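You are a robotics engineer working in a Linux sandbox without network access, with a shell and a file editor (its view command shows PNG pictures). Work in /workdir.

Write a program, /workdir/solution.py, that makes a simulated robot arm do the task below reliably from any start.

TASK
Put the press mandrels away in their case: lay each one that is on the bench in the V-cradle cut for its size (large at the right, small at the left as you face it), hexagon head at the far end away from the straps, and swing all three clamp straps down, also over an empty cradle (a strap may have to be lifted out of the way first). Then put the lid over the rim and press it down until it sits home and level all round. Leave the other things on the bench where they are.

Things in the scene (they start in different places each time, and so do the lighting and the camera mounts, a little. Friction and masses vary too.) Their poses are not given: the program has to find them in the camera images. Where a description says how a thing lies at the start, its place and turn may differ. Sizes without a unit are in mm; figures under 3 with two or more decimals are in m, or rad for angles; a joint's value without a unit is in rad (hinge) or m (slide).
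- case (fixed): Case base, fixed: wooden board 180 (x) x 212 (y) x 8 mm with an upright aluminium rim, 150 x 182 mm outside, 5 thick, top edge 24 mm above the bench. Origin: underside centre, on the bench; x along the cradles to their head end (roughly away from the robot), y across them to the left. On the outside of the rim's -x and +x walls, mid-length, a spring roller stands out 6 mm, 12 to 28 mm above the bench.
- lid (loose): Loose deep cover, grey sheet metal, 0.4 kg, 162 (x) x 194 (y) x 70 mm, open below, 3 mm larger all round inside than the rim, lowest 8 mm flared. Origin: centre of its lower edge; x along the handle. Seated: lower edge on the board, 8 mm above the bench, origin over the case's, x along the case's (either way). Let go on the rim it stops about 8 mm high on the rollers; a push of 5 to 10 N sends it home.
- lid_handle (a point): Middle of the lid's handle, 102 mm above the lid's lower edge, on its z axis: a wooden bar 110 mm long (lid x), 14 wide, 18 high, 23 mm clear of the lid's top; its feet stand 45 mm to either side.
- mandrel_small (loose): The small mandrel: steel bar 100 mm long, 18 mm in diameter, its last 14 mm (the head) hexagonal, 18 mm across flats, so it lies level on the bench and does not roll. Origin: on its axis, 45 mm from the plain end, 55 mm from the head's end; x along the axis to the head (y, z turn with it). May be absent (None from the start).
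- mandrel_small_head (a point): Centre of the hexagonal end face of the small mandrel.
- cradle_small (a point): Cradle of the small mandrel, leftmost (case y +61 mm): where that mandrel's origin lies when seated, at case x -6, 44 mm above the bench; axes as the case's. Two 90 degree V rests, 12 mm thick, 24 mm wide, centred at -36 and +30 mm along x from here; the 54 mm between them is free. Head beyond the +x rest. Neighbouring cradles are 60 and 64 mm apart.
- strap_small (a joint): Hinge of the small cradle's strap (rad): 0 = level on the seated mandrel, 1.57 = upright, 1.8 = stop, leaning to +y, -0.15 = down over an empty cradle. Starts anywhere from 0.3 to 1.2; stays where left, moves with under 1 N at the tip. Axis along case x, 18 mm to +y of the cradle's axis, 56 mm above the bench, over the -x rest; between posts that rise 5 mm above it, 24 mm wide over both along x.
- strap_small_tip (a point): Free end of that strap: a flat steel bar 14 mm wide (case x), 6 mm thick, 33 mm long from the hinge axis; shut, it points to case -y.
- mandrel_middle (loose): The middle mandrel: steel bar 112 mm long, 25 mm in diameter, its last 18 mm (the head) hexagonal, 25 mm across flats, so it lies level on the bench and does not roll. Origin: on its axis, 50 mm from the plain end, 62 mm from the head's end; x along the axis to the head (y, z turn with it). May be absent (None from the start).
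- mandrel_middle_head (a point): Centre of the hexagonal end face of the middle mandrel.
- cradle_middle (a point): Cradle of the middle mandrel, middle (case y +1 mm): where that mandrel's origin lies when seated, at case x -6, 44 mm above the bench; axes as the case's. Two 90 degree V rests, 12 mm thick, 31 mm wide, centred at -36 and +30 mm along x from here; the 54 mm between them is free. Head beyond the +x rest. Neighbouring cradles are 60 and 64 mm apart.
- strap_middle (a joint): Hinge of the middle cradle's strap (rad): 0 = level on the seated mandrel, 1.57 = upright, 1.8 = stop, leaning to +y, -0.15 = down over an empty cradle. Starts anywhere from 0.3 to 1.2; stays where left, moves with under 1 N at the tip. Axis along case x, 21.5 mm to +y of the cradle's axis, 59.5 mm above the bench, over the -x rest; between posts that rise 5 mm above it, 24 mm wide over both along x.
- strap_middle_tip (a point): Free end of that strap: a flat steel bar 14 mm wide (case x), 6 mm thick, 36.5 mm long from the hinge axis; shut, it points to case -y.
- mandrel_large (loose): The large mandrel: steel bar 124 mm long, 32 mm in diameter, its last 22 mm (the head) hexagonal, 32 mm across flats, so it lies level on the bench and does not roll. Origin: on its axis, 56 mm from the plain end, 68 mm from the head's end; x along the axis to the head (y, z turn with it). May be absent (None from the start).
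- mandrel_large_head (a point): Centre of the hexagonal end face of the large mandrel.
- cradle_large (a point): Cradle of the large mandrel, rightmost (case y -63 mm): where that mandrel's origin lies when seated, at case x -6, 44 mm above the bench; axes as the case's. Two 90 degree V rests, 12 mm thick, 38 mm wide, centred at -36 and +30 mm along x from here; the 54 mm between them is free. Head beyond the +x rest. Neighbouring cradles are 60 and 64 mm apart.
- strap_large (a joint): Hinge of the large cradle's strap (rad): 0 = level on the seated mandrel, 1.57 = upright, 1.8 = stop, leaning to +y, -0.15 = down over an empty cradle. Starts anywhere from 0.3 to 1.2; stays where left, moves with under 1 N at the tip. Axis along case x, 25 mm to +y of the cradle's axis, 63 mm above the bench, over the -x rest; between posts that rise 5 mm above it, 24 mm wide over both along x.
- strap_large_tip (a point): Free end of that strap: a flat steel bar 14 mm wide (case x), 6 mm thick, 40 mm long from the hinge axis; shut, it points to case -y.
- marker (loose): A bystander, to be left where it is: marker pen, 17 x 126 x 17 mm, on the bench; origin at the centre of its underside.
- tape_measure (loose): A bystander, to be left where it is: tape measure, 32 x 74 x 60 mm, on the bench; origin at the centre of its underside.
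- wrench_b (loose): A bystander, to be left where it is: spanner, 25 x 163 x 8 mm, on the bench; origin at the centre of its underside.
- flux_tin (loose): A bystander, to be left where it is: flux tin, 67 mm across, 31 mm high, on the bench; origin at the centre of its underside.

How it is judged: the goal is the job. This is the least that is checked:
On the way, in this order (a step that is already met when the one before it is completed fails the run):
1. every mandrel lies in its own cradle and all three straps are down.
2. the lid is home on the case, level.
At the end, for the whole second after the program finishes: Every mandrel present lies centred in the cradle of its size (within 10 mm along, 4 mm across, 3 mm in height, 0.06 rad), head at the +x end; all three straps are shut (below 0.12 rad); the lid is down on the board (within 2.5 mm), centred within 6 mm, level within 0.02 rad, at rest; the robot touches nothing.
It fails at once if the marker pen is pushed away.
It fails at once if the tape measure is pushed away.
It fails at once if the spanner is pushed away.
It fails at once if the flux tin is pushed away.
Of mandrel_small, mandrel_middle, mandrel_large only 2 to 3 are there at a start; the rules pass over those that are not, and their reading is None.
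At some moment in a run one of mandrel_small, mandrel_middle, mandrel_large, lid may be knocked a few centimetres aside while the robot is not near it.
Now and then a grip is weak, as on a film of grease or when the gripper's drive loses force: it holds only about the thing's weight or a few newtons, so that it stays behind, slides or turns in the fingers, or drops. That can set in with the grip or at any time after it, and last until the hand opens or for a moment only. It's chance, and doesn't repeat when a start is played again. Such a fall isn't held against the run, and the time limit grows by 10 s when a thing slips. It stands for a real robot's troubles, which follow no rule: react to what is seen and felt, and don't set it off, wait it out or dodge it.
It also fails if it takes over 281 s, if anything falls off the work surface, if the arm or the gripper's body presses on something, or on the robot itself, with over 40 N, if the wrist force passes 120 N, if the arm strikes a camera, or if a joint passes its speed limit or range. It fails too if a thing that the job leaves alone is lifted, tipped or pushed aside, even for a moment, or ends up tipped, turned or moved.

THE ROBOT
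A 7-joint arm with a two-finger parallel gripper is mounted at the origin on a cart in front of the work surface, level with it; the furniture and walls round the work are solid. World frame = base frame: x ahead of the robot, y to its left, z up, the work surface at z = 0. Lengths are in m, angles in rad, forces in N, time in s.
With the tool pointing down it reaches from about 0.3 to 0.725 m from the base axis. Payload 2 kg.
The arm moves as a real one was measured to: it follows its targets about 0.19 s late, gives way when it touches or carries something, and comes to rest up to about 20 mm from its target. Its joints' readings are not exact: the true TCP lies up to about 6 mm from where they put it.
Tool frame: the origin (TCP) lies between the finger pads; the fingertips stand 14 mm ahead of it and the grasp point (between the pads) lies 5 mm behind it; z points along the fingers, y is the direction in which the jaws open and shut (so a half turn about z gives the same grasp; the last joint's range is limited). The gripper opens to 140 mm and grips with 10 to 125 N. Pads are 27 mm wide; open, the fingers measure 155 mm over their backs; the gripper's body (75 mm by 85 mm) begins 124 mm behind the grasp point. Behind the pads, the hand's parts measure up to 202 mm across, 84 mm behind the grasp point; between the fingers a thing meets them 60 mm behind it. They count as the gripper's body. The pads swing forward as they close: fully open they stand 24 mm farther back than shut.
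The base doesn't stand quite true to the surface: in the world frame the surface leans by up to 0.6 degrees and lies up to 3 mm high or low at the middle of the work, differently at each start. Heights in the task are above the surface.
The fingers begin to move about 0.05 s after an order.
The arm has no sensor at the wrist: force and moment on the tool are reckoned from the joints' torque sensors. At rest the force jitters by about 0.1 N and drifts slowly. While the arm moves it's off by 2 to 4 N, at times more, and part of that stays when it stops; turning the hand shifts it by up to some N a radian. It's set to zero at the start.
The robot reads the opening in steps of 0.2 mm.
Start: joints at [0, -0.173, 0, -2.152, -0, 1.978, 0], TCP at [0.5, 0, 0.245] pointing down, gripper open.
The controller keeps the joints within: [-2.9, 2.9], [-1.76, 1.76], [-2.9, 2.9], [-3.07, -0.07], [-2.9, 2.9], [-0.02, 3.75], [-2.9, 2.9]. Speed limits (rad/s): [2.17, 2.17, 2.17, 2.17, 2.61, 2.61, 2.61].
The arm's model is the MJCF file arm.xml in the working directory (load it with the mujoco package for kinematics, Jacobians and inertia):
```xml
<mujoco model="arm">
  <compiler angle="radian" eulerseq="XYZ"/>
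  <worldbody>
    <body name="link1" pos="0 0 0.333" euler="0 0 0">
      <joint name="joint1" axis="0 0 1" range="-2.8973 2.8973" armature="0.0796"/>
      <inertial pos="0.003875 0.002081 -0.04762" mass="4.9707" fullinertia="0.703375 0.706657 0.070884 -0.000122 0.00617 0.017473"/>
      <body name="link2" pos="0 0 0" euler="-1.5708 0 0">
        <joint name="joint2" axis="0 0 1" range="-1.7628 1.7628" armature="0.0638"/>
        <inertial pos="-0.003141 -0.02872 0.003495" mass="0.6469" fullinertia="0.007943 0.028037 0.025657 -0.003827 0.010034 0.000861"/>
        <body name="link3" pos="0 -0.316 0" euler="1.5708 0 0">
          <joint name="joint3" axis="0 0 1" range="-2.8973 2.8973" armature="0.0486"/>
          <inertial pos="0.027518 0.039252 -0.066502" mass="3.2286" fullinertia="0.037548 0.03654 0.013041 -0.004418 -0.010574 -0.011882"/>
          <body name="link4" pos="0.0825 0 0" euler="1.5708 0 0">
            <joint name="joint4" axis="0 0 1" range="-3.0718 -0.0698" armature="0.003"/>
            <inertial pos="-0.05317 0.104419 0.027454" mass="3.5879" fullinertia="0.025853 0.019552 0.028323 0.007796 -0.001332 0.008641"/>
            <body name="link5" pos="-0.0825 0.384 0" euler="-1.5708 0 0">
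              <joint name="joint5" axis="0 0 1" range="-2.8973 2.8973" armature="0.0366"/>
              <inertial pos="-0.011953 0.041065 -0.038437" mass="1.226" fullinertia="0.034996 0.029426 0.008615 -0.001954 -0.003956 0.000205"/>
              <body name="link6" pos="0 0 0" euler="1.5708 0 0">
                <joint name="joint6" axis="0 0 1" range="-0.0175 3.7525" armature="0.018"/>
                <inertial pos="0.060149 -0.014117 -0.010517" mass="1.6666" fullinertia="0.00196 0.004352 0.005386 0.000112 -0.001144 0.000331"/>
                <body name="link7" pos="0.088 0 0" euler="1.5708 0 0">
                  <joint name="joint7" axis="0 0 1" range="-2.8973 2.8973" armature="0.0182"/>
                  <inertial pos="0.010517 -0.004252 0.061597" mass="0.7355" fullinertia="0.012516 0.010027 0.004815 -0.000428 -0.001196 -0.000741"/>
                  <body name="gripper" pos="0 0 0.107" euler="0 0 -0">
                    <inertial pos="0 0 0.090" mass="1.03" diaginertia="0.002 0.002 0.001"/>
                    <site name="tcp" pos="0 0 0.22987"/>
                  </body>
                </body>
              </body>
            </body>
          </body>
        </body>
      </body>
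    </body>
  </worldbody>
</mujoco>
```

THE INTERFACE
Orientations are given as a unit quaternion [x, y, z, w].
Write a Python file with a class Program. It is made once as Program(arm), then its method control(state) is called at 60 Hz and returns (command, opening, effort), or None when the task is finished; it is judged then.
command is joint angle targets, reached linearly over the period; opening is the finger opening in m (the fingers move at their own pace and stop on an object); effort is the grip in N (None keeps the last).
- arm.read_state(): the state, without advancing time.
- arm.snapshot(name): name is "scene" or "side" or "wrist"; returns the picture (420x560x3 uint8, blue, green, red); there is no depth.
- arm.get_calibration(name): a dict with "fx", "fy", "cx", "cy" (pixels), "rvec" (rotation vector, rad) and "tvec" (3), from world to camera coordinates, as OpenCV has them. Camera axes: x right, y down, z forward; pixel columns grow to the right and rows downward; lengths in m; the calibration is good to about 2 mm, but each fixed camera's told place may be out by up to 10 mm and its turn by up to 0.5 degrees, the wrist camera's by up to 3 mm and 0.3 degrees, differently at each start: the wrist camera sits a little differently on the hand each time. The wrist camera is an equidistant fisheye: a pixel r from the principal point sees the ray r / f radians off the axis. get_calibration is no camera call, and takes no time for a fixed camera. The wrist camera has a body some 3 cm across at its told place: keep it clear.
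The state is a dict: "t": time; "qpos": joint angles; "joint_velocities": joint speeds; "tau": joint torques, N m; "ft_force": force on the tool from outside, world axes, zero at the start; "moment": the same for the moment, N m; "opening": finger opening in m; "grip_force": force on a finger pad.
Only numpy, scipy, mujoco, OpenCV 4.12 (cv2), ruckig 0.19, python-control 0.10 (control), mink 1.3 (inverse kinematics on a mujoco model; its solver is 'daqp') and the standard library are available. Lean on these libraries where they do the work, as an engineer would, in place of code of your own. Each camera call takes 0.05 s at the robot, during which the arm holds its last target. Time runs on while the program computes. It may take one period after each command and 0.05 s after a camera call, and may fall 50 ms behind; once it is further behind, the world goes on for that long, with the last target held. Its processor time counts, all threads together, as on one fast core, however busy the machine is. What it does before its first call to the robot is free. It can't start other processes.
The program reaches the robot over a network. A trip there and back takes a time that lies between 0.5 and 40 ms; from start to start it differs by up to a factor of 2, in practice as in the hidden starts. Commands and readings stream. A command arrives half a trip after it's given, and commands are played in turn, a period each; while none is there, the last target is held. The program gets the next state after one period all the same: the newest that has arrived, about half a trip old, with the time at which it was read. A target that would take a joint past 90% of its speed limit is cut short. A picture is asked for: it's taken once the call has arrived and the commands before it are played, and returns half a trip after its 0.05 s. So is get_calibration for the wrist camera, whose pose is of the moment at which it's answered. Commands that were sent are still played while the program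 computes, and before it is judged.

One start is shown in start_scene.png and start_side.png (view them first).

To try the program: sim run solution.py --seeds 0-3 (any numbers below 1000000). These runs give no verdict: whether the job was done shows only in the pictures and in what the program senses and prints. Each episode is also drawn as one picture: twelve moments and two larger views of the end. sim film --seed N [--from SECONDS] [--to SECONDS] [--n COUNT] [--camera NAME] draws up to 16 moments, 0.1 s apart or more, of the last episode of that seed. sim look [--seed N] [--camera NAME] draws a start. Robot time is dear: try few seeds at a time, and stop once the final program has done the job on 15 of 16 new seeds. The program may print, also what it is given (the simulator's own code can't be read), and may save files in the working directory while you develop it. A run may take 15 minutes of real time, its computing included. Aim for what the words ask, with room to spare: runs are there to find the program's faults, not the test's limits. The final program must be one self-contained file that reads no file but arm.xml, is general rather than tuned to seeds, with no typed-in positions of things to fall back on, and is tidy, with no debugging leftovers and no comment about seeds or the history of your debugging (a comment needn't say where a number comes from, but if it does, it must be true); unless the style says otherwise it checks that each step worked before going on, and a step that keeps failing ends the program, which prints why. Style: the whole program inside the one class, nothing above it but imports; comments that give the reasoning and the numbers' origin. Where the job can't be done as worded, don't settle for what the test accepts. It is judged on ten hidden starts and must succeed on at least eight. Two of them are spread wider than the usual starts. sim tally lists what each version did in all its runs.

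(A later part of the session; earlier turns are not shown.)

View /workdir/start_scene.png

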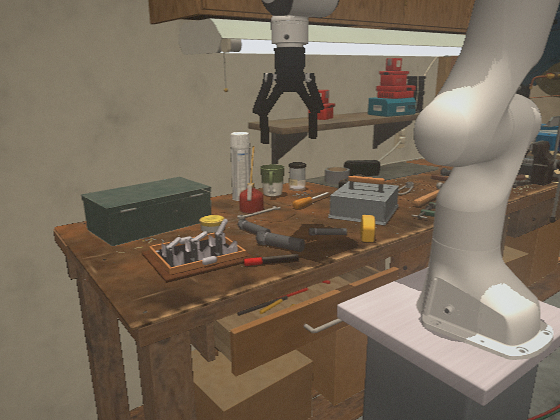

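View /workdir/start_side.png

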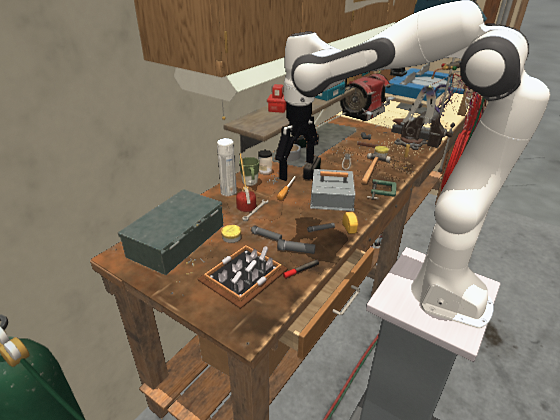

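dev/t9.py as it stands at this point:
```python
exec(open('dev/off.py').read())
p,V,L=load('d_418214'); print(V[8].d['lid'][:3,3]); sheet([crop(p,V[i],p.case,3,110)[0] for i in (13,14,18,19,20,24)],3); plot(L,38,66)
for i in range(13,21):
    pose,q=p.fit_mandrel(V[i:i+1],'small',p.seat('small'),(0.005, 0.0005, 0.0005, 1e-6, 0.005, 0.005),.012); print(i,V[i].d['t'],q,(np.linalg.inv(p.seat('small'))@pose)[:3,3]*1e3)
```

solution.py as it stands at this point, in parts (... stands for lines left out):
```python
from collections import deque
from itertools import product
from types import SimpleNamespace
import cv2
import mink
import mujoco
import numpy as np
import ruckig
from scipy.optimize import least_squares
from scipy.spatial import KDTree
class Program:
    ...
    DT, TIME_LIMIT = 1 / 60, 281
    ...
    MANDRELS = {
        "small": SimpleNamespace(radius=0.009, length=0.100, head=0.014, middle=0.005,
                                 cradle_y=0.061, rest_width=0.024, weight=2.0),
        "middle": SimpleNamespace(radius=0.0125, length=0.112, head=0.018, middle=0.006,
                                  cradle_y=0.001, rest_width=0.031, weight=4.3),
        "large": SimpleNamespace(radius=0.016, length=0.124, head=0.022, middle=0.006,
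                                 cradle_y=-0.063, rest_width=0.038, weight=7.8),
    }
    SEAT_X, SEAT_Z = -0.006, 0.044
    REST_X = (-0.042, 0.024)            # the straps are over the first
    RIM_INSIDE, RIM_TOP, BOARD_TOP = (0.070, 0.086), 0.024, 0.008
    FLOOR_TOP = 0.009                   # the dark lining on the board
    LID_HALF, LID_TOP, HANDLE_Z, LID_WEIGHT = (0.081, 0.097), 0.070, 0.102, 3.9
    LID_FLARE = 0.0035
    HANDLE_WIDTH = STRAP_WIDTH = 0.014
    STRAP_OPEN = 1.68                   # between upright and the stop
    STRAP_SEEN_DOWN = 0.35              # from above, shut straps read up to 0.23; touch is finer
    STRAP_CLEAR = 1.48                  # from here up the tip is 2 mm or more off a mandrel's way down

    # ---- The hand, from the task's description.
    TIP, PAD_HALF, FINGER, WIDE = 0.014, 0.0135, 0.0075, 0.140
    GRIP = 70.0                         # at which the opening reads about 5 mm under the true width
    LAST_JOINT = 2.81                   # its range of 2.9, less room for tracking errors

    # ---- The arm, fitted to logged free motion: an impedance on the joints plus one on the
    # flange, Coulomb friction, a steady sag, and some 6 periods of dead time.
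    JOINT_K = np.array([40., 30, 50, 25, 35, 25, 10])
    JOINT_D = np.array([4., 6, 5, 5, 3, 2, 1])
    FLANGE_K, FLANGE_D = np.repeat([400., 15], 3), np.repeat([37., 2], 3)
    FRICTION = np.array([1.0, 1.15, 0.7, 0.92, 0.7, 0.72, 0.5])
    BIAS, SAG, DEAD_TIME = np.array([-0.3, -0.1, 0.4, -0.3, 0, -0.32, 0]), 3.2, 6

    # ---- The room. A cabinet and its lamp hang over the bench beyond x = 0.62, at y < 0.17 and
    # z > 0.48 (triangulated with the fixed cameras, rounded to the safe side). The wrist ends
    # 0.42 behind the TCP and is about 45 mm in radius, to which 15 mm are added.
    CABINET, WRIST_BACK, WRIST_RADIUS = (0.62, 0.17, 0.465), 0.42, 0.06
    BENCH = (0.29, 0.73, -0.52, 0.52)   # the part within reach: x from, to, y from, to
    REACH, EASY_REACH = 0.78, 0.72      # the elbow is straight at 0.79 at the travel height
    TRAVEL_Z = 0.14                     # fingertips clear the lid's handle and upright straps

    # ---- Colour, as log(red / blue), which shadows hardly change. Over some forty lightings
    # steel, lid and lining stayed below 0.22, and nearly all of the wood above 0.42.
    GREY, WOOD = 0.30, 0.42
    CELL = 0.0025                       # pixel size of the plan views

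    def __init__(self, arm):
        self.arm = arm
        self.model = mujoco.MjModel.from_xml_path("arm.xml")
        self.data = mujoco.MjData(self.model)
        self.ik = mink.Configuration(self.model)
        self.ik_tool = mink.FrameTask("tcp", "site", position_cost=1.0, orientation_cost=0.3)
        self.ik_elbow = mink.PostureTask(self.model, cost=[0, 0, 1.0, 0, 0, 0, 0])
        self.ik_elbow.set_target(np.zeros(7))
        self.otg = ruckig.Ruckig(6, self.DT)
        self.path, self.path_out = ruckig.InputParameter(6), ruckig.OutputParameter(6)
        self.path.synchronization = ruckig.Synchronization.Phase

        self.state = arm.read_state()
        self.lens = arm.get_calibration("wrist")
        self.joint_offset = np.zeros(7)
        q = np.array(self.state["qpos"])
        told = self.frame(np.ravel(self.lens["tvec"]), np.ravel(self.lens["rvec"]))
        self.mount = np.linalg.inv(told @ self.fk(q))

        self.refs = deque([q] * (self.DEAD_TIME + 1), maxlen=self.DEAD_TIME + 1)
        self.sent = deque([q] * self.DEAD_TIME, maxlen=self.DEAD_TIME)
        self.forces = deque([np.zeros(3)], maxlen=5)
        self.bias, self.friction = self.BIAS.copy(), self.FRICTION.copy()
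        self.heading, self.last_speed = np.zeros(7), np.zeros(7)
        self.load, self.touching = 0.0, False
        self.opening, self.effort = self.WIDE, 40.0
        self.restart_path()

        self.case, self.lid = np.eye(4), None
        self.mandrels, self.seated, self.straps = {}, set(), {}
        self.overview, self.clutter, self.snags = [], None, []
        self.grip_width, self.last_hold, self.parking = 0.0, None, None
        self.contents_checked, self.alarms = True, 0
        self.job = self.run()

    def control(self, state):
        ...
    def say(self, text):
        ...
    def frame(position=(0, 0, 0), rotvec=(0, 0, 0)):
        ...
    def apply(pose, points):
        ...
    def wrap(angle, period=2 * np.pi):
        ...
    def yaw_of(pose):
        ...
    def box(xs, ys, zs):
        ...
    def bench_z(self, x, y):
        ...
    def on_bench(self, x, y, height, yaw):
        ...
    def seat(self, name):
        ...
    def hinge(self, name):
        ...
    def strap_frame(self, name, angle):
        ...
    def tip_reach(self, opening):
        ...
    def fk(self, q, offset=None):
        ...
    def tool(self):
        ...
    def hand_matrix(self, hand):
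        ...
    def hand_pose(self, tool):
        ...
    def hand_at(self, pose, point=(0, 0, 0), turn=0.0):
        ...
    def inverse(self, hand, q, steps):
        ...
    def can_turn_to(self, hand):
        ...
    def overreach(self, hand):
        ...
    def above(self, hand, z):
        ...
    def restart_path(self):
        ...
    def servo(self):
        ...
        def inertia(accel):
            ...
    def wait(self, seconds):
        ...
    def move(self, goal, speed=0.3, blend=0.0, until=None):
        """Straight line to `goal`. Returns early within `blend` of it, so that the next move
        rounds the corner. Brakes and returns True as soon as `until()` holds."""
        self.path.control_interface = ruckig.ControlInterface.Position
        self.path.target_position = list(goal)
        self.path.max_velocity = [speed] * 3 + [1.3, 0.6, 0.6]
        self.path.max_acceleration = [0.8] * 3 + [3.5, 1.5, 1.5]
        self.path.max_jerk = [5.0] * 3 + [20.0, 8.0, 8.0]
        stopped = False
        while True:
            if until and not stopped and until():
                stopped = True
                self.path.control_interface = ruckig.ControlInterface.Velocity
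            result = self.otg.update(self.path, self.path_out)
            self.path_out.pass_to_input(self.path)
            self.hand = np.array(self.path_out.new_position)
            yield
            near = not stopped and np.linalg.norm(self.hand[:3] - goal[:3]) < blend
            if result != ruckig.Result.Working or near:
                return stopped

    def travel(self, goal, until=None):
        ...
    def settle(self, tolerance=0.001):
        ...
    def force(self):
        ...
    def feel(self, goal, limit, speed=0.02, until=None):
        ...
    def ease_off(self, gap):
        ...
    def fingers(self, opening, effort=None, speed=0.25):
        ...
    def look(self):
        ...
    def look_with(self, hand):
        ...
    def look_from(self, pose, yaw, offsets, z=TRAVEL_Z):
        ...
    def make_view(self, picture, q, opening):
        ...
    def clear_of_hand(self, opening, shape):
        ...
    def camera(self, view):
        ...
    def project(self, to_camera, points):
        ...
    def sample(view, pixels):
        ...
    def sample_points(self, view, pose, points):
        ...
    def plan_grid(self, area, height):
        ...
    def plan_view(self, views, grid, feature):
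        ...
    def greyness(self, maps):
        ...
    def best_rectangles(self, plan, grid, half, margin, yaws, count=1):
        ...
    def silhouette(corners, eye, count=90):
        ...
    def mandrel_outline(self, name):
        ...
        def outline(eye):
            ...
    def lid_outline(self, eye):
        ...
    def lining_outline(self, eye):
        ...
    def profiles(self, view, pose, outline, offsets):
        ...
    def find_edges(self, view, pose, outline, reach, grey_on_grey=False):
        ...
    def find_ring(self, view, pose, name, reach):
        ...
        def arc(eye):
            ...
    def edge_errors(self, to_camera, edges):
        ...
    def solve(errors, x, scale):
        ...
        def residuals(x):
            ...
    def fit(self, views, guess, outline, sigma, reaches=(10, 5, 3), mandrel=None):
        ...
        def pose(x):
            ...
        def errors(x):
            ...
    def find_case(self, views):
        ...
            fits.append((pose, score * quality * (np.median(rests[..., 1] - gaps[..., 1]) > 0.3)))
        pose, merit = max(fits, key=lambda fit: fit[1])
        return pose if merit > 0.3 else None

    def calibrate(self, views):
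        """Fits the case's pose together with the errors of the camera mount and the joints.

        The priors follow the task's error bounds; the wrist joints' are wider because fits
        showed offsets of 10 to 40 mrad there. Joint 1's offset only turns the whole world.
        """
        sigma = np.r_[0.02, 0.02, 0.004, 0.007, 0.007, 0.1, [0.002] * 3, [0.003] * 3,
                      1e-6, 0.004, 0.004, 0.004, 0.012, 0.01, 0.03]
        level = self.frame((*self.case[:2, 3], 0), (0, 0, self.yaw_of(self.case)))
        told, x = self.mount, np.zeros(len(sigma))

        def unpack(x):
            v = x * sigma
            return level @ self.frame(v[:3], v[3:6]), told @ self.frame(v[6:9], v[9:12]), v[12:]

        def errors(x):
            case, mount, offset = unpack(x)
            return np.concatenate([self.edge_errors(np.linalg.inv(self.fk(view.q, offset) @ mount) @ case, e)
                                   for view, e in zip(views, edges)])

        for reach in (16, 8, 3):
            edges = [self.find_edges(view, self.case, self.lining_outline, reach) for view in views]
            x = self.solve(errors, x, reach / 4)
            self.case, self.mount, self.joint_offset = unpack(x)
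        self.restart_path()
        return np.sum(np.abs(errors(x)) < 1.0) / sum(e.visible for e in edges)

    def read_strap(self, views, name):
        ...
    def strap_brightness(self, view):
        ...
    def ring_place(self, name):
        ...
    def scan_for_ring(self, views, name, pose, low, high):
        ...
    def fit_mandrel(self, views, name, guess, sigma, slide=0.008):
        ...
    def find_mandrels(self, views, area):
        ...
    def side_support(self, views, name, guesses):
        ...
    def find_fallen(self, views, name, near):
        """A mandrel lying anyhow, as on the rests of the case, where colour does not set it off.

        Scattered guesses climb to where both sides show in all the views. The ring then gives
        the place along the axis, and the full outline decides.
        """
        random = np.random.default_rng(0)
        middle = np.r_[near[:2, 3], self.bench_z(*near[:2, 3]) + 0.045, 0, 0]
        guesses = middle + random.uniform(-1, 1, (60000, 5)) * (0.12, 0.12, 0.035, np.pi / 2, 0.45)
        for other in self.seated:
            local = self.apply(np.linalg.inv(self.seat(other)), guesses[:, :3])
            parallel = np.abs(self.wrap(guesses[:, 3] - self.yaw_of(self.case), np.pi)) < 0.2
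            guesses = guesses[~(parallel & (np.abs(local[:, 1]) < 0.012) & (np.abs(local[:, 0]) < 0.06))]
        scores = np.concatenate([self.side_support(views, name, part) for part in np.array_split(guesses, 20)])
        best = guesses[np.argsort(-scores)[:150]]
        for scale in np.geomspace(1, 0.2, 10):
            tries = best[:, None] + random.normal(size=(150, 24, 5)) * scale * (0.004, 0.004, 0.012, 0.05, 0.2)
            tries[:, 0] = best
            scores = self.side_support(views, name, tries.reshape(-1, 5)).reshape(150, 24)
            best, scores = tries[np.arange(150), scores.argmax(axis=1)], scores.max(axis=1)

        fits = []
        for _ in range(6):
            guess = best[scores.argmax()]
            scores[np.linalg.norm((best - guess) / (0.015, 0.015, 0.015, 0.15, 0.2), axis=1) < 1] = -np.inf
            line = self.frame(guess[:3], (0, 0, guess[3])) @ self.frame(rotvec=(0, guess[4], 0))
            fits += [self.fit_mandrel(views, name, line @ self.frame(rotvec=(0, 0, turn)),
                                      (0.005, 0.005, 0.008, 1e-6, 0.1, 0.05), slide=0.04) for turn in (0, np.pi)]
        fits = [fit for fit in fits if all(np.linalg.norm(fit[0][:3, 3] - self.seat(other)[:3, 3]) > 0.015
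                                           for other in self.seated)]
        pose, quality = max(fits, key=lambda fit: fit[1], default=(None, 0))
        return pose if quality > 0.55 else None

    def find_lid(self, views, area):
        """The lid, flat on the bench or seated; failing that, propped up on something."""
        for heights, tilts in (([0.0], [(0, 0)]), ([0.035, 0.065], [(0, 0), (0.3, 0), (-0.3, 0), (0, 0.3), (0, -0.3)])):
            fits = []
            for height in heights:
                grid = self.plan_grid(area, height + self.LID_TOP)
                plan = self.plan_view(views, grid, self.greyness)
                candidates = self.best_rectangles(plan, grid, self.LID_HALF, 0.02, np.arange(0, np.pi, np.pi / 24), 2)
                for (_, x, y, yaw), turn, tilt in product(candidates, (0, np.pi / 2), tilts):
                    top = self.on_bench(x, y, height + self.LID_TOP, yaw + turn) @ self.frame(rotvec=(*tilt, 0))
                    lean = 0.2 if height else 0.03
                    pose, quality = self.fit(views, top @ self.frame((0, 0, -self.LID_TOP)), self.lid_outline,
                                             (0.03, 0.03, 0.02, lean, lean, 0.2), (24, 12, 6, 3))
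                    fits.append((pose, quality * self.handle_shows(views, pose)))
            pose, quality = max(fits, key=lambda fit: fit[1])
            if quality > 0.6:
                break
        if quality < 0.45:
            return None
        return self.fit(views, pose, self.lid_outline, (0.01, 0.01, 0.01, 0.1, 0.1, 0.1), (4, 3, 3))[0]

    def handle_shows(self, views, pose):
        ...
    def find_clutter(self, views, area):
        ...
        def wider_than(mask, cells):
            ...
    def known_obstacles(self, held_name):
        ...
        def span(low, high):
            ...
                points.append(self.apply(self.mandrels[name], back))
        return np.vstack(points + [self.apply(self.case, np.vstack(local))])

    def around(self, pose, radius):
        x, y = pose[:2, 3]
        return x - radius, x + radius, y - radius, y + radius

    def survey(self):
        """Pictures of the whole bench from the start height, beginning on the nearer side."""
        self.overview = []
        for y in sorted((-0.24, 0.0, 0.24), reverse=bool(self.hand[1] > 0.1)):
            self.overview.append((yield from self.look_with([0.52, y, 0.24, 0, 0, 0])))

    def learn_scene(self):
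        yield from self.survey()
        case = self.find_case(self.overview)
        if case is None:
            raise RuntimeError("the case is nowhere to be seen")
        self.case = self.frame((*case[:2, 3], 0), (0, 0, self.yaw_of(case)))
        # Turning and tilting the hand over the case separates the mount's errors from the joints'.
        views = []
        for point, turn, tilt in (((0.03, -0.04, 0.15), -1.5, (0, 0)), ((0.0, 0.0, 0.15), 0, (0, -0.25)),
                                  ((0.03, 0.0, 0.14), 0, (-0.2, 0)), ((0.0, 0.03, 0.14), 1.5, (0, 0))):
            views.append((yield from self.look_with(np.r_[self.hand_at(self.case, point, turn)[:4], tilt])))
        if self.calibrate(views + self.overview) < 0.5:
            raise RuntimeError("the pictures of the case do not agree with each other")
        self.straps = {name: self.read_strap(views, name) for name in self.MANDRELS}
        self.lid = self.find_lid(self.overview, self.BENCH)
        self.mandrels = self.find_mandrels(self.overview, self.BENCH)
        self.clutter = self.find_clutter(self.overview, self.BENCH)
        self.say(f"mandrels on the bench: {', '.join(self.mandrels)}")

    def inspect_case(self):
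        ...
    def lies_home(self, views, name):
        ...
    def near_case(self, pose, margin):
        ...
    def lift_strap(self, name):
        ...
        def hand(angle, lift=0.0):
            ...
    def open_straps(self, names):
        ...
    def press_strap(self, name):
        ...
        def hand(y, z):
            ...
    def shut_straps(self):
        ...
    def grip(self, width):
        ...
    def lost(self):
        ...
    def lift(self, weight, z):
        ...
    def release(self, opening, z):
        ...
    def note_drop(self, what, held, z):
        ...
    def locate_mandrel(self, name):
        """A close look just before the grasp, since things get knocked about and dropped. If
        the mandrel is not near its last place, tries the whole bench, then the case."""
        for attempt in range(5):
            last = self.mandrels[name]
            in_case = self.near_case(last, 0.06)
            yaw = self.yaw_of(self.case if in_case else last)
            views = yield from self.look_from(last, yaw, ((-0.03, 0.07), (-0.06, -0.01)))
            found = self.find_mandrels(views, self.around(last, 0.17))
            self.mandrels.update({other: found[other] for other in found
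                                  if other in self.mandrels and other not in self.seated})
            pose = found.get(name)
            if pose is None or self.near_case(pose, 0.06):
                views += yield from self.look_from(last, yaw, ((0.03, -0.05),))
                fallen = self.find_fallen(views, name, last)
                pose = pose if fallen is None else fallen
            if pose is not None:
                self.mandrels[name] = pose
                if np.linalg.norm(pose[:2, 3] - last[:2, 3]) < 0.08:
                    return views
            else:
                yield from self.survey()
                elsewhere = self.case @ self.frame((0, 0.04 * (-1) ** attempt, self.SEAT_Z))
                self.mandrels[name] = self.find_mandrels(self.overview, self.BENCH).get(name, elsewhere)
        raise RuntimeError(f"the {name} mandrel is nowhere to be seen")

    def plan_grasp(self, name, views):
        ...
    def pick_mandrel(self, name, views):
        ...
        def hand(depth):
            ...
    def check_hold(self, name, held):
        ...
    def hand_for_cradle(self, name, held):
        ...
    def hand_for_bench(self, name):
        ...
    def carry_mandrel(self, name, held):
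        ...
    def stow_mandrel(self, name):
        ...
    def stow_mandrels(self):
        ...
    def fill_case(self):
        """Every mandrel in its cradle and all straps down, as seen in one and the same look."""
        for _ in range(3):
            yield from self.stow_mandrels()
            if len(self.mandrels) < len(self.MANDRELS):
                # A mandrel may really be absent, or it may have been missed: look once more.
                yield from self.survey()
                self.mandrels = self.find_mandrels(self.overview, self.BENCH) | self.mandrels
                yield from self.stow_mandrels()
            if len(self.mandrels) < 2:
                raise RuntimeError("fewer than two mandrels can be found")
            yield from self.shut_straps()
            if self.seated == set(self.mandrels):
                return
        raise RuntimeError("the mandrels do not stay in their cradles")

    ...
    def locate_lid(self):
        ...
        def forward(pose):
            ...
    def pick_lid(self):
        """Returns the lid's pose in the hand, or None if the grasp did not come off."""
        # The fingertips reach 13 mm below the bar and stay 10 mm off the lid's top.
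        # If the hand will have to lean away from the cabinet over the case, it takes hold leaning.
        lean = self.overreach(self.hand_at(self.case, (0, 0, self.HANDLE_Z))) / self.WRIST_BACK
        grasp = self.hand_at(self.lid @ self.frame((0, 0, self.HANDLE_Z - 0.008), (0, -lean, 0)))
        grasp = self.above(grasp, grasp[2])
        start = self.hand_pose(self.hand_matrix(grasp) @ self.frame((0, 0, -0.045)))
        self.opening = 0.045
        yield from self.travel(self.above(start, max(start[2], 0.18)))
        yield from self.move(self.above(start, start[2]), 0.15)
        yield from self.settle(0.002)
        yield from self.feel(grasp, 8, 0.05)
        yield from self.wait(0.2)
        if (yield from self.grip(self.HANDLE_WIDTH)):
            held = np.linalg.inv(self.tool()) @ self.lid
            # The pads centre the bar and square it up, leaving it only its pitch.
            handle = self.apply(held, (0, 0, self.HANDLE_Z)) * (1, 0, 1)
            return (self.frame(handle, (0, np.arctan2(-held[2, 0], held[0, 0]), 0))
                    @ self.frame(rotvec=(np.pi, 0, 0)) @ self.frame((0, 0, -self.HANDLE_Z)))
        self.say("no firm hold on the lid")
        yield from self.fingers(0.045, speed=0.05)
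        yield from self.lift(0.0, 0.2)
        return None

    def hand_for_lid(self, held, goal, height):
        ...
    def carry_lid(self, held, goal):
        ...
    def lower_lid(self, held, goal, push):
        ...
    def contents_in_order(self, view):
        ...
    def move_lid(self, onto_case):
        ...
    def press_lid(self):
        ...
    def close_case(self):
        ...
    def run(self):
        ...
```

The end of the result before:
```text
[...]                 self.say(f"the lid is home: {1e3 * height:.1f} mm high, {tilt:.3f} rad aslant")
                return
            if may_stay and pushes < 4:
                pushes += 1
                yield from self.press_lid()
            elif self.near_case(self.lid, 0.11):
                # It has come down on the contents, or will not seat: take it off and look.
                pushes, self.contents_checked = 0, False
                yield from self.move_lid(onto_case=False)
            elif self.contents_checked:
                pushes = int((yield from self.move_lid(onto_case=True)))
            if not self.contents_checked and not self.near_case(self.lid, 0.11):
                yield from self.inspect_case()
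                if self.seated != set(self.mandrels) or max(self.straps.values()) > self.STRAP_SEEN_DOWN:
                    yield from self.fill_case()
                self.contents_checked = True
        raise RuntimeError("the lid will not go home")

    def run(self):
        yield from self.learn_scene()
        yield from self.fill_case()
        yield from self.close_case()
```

```bash
cd /workdir; python - <<'EOF'
s=open('solution.py').read()
def between(a,b,new):
    global s
    i=s.index(a); j=s.index(b,i) if b else len(s); s=s[:i]+new+s[j:]
def rep(a,b):
    global s
    assert s.count(a)==1,(a,s.count(a))
    s=s.replace(a,b)
rep("""    FLOOR_TOP = 0.009                   # the dark lining on the board
""","")
rep("""    LID_FLARE = 0.0035
""","")
rep("""    STRAP_OPEN = 1.68 ""","""    FLOOR_TOP, LID_FLARE = 0.009, 0.0035  # not given: the case's dark lining, and the lid's lip
    STRAP_OPEN = 1.68 """)
rep("""    # ---- The hand, from the task's description.
    TIP, PAD_HALF, FINGER, WIDE = 0.014, 0.0135, 0.0075, 0.140
""","""    # ---- The hand.
    TIP, PAD_HALF, FINGER, WIDE = 0.014, 0.0135, 0.0075, 0.140      # from the task's description
""")
between("    # ---- The arm, fitted","    JOINT_K =","""    # ---- The arm, in round numbers that match its logged free motion: an impedance on the joints
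    # plus one on the flange, Coulomb friction, a steady sag, and some 6 periods of dead time.
    # Joint 5's are a guess. Friction and bias are only starting values, refined while running.
""")
between("    # ---- The room.","    CABINET, WRIST_BACK","""    # ---- The room. A cabinet and its lamp hang over the bench. Triangulation with the fixed
    # cameras puts their corner near (0.64, 0.16, 0.50); the keep-out begins short of that. The
    # wrist ends some 0.42 behind the TCP and is some 45 mm in radius, to which 15 mm are added.
""")
rep("""        The priors follow the task's error bounds; the wrist joints' are wider because fits
        showed offsets of 10 to 40 mrad there. Joint 1's offset only turns the whole world.""","""        The priors follow the task's error bounds; the wrist joints' are wider, as their readings
        prove to be off by up to 30 mrad. Joint 1's offset would only turn the whole world.""")
rep("""        for heights, tilts in (([0.0], [(0, 0)]), ([0.035, 0.065], [(0, 0), (0.3, 0), (-0.3, 0), (0, 0.3), (0, -0.3)])):
""","""        flat, aslant = [(0, 0)], [(0.3, 0), (-0.3, 0), (0, 0.3), (0, -0.3)]
        for heights, tilts in (([0.0], flat), ([0.035, 0.065], flat + aslant)):
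""")
between("    def survey(","    def learn_scene(",'''    def survey(self, ys=(-0.24, 0.0, 0.24), z=0.24):
        """Pictures that cover the whole bench, beginning on the nearer side."""
        views = []
        for y in sorted(ys, reverse=bool(self.hand[1] > 0.1)):
            views.append((yield from self.look_with([0.52, y, z, 0, 0, 0])))
        return views

''')
rep("""        yield from self.survey()
        case = self.find_case(self.overview)""","""        overview = yield from self.survey()
        case = self.find_case(overview)""")
rep("""                yield from self.survey()
                elsewhere""","""                overview = yield from self.survey()
                elsewhere""")
rep("""may have been missed: look once more.
                yield from self.survey()""","""may have been missed: look from elsewhere.
                overview = yield from self.survey((-0.11, 0.13), 0.2)""")
rep("""                yield from self.survey()
                self.lid = self.find_lid(self.overview, self.BENCH)""","""                self.lid = self.find_lid((yield from self.survey()), self.BENCH)""")
rep("self.overview, self.clutter, self.snags = [], None, []","self.clutter, self.snags = None, []")
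s=s.replace("self.overview","overview")
rep("""                views += yield from self.look_from(last, yaw, ((0.03, -0.05),))
                fallen = self.find_fallen(views, name, last)
                pose = pose if fallen is None else fallen
""","""                # It may be propped up, so its height and pitch are wanted too: take a third view.
                views += yield from self.look_from(last, yaw, ((0.03, -0.05),))
                pose = (self.find_fallen(views, name, last) if pose is None
                        else self.fit_mandrel(views, name, pose, self.PROPPED)[0])
""")
rep("""            fits += [self.fit_mandrel(views, name, line @ self.frame(rotvec=(0, 0, turn)),
                                      (0.005, 0.005, 0.008, 1e-6, 0.1, 0.05), slide=0.04) for turn in (0, np.pi)]""","""            fits += [self.fit_mandrel(views, name, line @ self.frame(rotvec=(0, 0, turn)), self.PROPPED, slide=0.04)
                     for turn in (0, np.pi)]""")
rep("""    CELL = 0.0025                       # pixel size of the plan views
""","""    CELL = 0.0025                       # pixel size of the plan views
    PROPPED = (0.005, 0.005, 0.008, 1e-6, 0.1, 0.05)    # doubt in the pose of a mandrel not lying flat
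""")
rep("""        # The fingertips reach 13 mm below the bar and stay 10 mm off the lid's top.
        # If the hand will have to lean away from the cabinet over the case, it takes hold leaning.
""","""        # The fingertips reach 13 mm below the bar and stay 10 mm off the lid's top. If the hand
        # will have to lean away from the cabinet over the case, it takes hold leaning.
""")
open('solution.py','w').write(s)
EOF
cat > dev/fuzz.py <<'EOF'
exec(open('dev/off.py').read())
import ruckig
p,V,L=load('i_490359'); rng=np.random.default_rng(0); bad=0; n=0
for k in range(30000):
    g=p.hand+rng.normal(size=6)*10.**rng.uniform(-4,-.7)*(rng.random(6)<.6)*(1,1,1,8,.5,.5)
    if k%7==0: g=p.hand+rng.normal(size=6)*1e-9*(k%2)
    g[:3]=np.clip(g[:3],-1,1); c=[0]; stop=rng.integers(1,40) if rng.random()<.2 else 1e9; b=rng.choice([0,0,.003,.012])
    def until(): c[0]+=1; return c[0]>stop
    try:
        for _ in p.move(g,rng.choice([.02,.05,.1,.3]),b,until): pass
        if c[0]<=stop and b==0 and np.abs(p.hand-g).max()>1e-6: bad+=1; print('miss',k)
    except Exception as e: bad+=1; print(k,type(e),str(e)[:100]); p.restart_path()
print(bad)
EOF
python dev/fuzz.py | tail; python -m pyflakes solution.py 2>&1 | head -3; awk 'length>120{print FNR": "length}' solution.py
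```

```text
8064 <class 'ruckig.RuckigError'> 
[ruckig] error in step 2 in dof: 3 for t sync: 0.000000 input: 
inp.synchronization = Synchronizati
8442 <class 'ruckig.RuckigError'> 
[ruckig] error in step 2 in dof: 3 for t sync: 0.000000 input: 
inp.synchronization = Synchronizati
14910 <class 'ruckig.RuckigError'> 
[ruckig] error in step 2 in dof: 3 for t sync: 0.000000 input: 
inp.synchronization = Synchronizati
3
```

```bash
cd /workdir; python - <<'EOF'
s=open('solution.py').read()
a="        self.path.target_position = list(goal)\n"
assert a in s
s=s.replace(a,"""        # Steps of rounding-error size can defeat ruckig's synchronisation of the axes.
        self.path.target_position = np.where(np.abs(goal - self.hand) < 1e-5, self.hand, goal).tolist()
""")
open('solution.py','w').write(s)
EOF
sed -i 's/\*1e-9\*(k%2)/*10.**rng.uniform(-12,-4)*(k%2)/; s/k%7==0/k%3==0/; s/>1e-6: bad/>2e-5: bad/; s/range(30000)/range(100000)/' dev/fuzz.py; python dev/fuzz.py | tail -5; time sim run solution.py --seeds 1000-1007
```

```text
inp.synchronization = Synchronizati
95253 <class 'ruckig.RuckigError'> 
[ruckig] error in step 2 in dof: 3 for t sync: 0.000000 input: 
inp.synchronization = Synchronizati
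48
seed 1000: ran (132.11 s, 2.7 s of it while the program computed)
  peaks (forces smoothed over 0.04 s; joint_speed as a share of its limit): {'wrist_N': 27.66, 'joint_speed': 0.62}
  printed:
      12.2 s  mandrels on the bench: middle, small, large
      51.7 s  the small mandrel is in its cradle
      72.0 s  the middle mandrel is in its cradle
      91.1 s  the large mandrel is in its cradle
     130.7 s  the lid is home: 0.1 mm high, 0.007 rad aslant
seed 1001: ran (107.75 s, 2.63 s of it while the program computed)
  peaks (forces smoothed over 0.04 s; joint_speed as a share of its limit): {'wrist_N': 27.88, 'joint_speed': 0.53}
  printed:
      11.9 s  mandrels on the bench: middle, large
      44.0 s  the middle mandrel is in its cradle
      63.7 s  the large mandrel is in its cradle
     106.3 s  the lid is home: 0.9 mm high, 0.006 rad aslant
seed 1002: ran (117.42 s, 3.02 s of it while the program computed)
  peaks (forces smoothed over 0.04 s; joint_speed as a share of its limit): {'wrist_N': 26.56, 'joint_speed': 0.53}
  printed:
      12.0 s  mandrels on the bench: large, middle
      33.4 s  no firm hold on the middle mandrel
      53.0 s  the middle mandrel is in its cradle
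      71.8 s  the large mandrel is in its cradle
     116.0 s  the lid is home: 1.3 mm high, 0.007 rad aslant
seed 1003: ran (108.17 s, 2.73 s of it while the program computed)
  peaks (forces smoothed over 0.04 s; joint_speed as a share of its limit): {'wrist_N': 29.17, 'joint_speed': 0.54}
  printed:
      11.9 s  mandrels on the bench: small, large
      43.7 s  the small mandrel is in its cradle
      63.7 s  the large mandrel is in its cradle
     106.7 s  the lid is home: -0.8 mm high, 0.007 rad aslant
seed 1004: ran (117.17 s, 3.02 s of it while the program computed)
  peaks (forces smoothed over 0.04 s; joint_speed as a share of its limit): {'wrist_N': 27.62, 'joint_speed': 0.72}
  printed:
      12.2 s  mandrels on the bench: small, middle
      33.5 s  no firm hold on the small mandrel
      52.9 s  the small mandrel is in its cradle
      72.0 s  the middle mandrel is in its cradle
     115.7 s  the lid is home: 0.3 mm high, 0.003 rad aslant
seed 1005: ran (108.11 s, 2.63 s of it while the program computed)
  peaks (forces smoothed over 0.04 s; joint_speed as a share of its limit): {'wrist_N': 28.05, 'joint_speed': 0.53}
  printed:
      11.8 s  mandrels on the bench: small, large
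      43.7 s  the small mandrel is in its cradle
      63.5 s  the large mandrel is in its cradle
     106.7 s  the lid is home: 1.3 mm high, 0.009 rad aslant
seed 1006: ran (110.98 s, 2.66 s of it while the program computed)
  peaks (forces smoothed over 0.04 s; joint_speed as a share of its limit): {'wrist_N': 27.57, 'joint_speed': 0.7}
  printed:
      11.8 s  mandrels on the bench: large, middle
      44.0 s  the middle mandrel is in its cradle
      64.8 s  the large mandrel is in its cradle
     109.5 s  the lid is home: 1.6 mm high, 0.005 rad aslant
seed 1007: ran (150.18 s, 3.02 s of it while the program computed)
  peaks (forces smoothed over 0.04 s; joint_speed as a share of its limit): {'wrist_N': 27.84, 'joint_speed': 0.67}
  printed:
      12.0 s  mandrels on the bench: small, large, middle
      70.0 s  the small mandrel is in its cradle
      90.3 s  the middle mandrel is in its cradle
     109.6 s  the large mandrel is in its cradle
     148.7 s  the lid is home: 0.6 mm high, 0.011 rad aslant
seed 1000 drawn, picture: /workdir/pics/film_31_1000.png
seed 1001 drawn, picture: /workdir/pics/film_31_1001.png
seed 1002 drawn, picture: /workdir/pics/film_31_1002.png
seed 1003 drawn, picture: /workdir/pics/film_31_1003.png
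seed 1004 drawn, picture: /workdir/pics/film_31_1004.png
seed 1005 drawn, picture: /workdir/pics/film_31_1005.png
seed 1006 drawn, picture: /workdir/pics/film_31_1006.png
seed 1007 drawn, picture: /workdir/pics/film_31_1007.png
8 run

real	5m52.557s
user	0m0.025s
sys	0m0.000s
```

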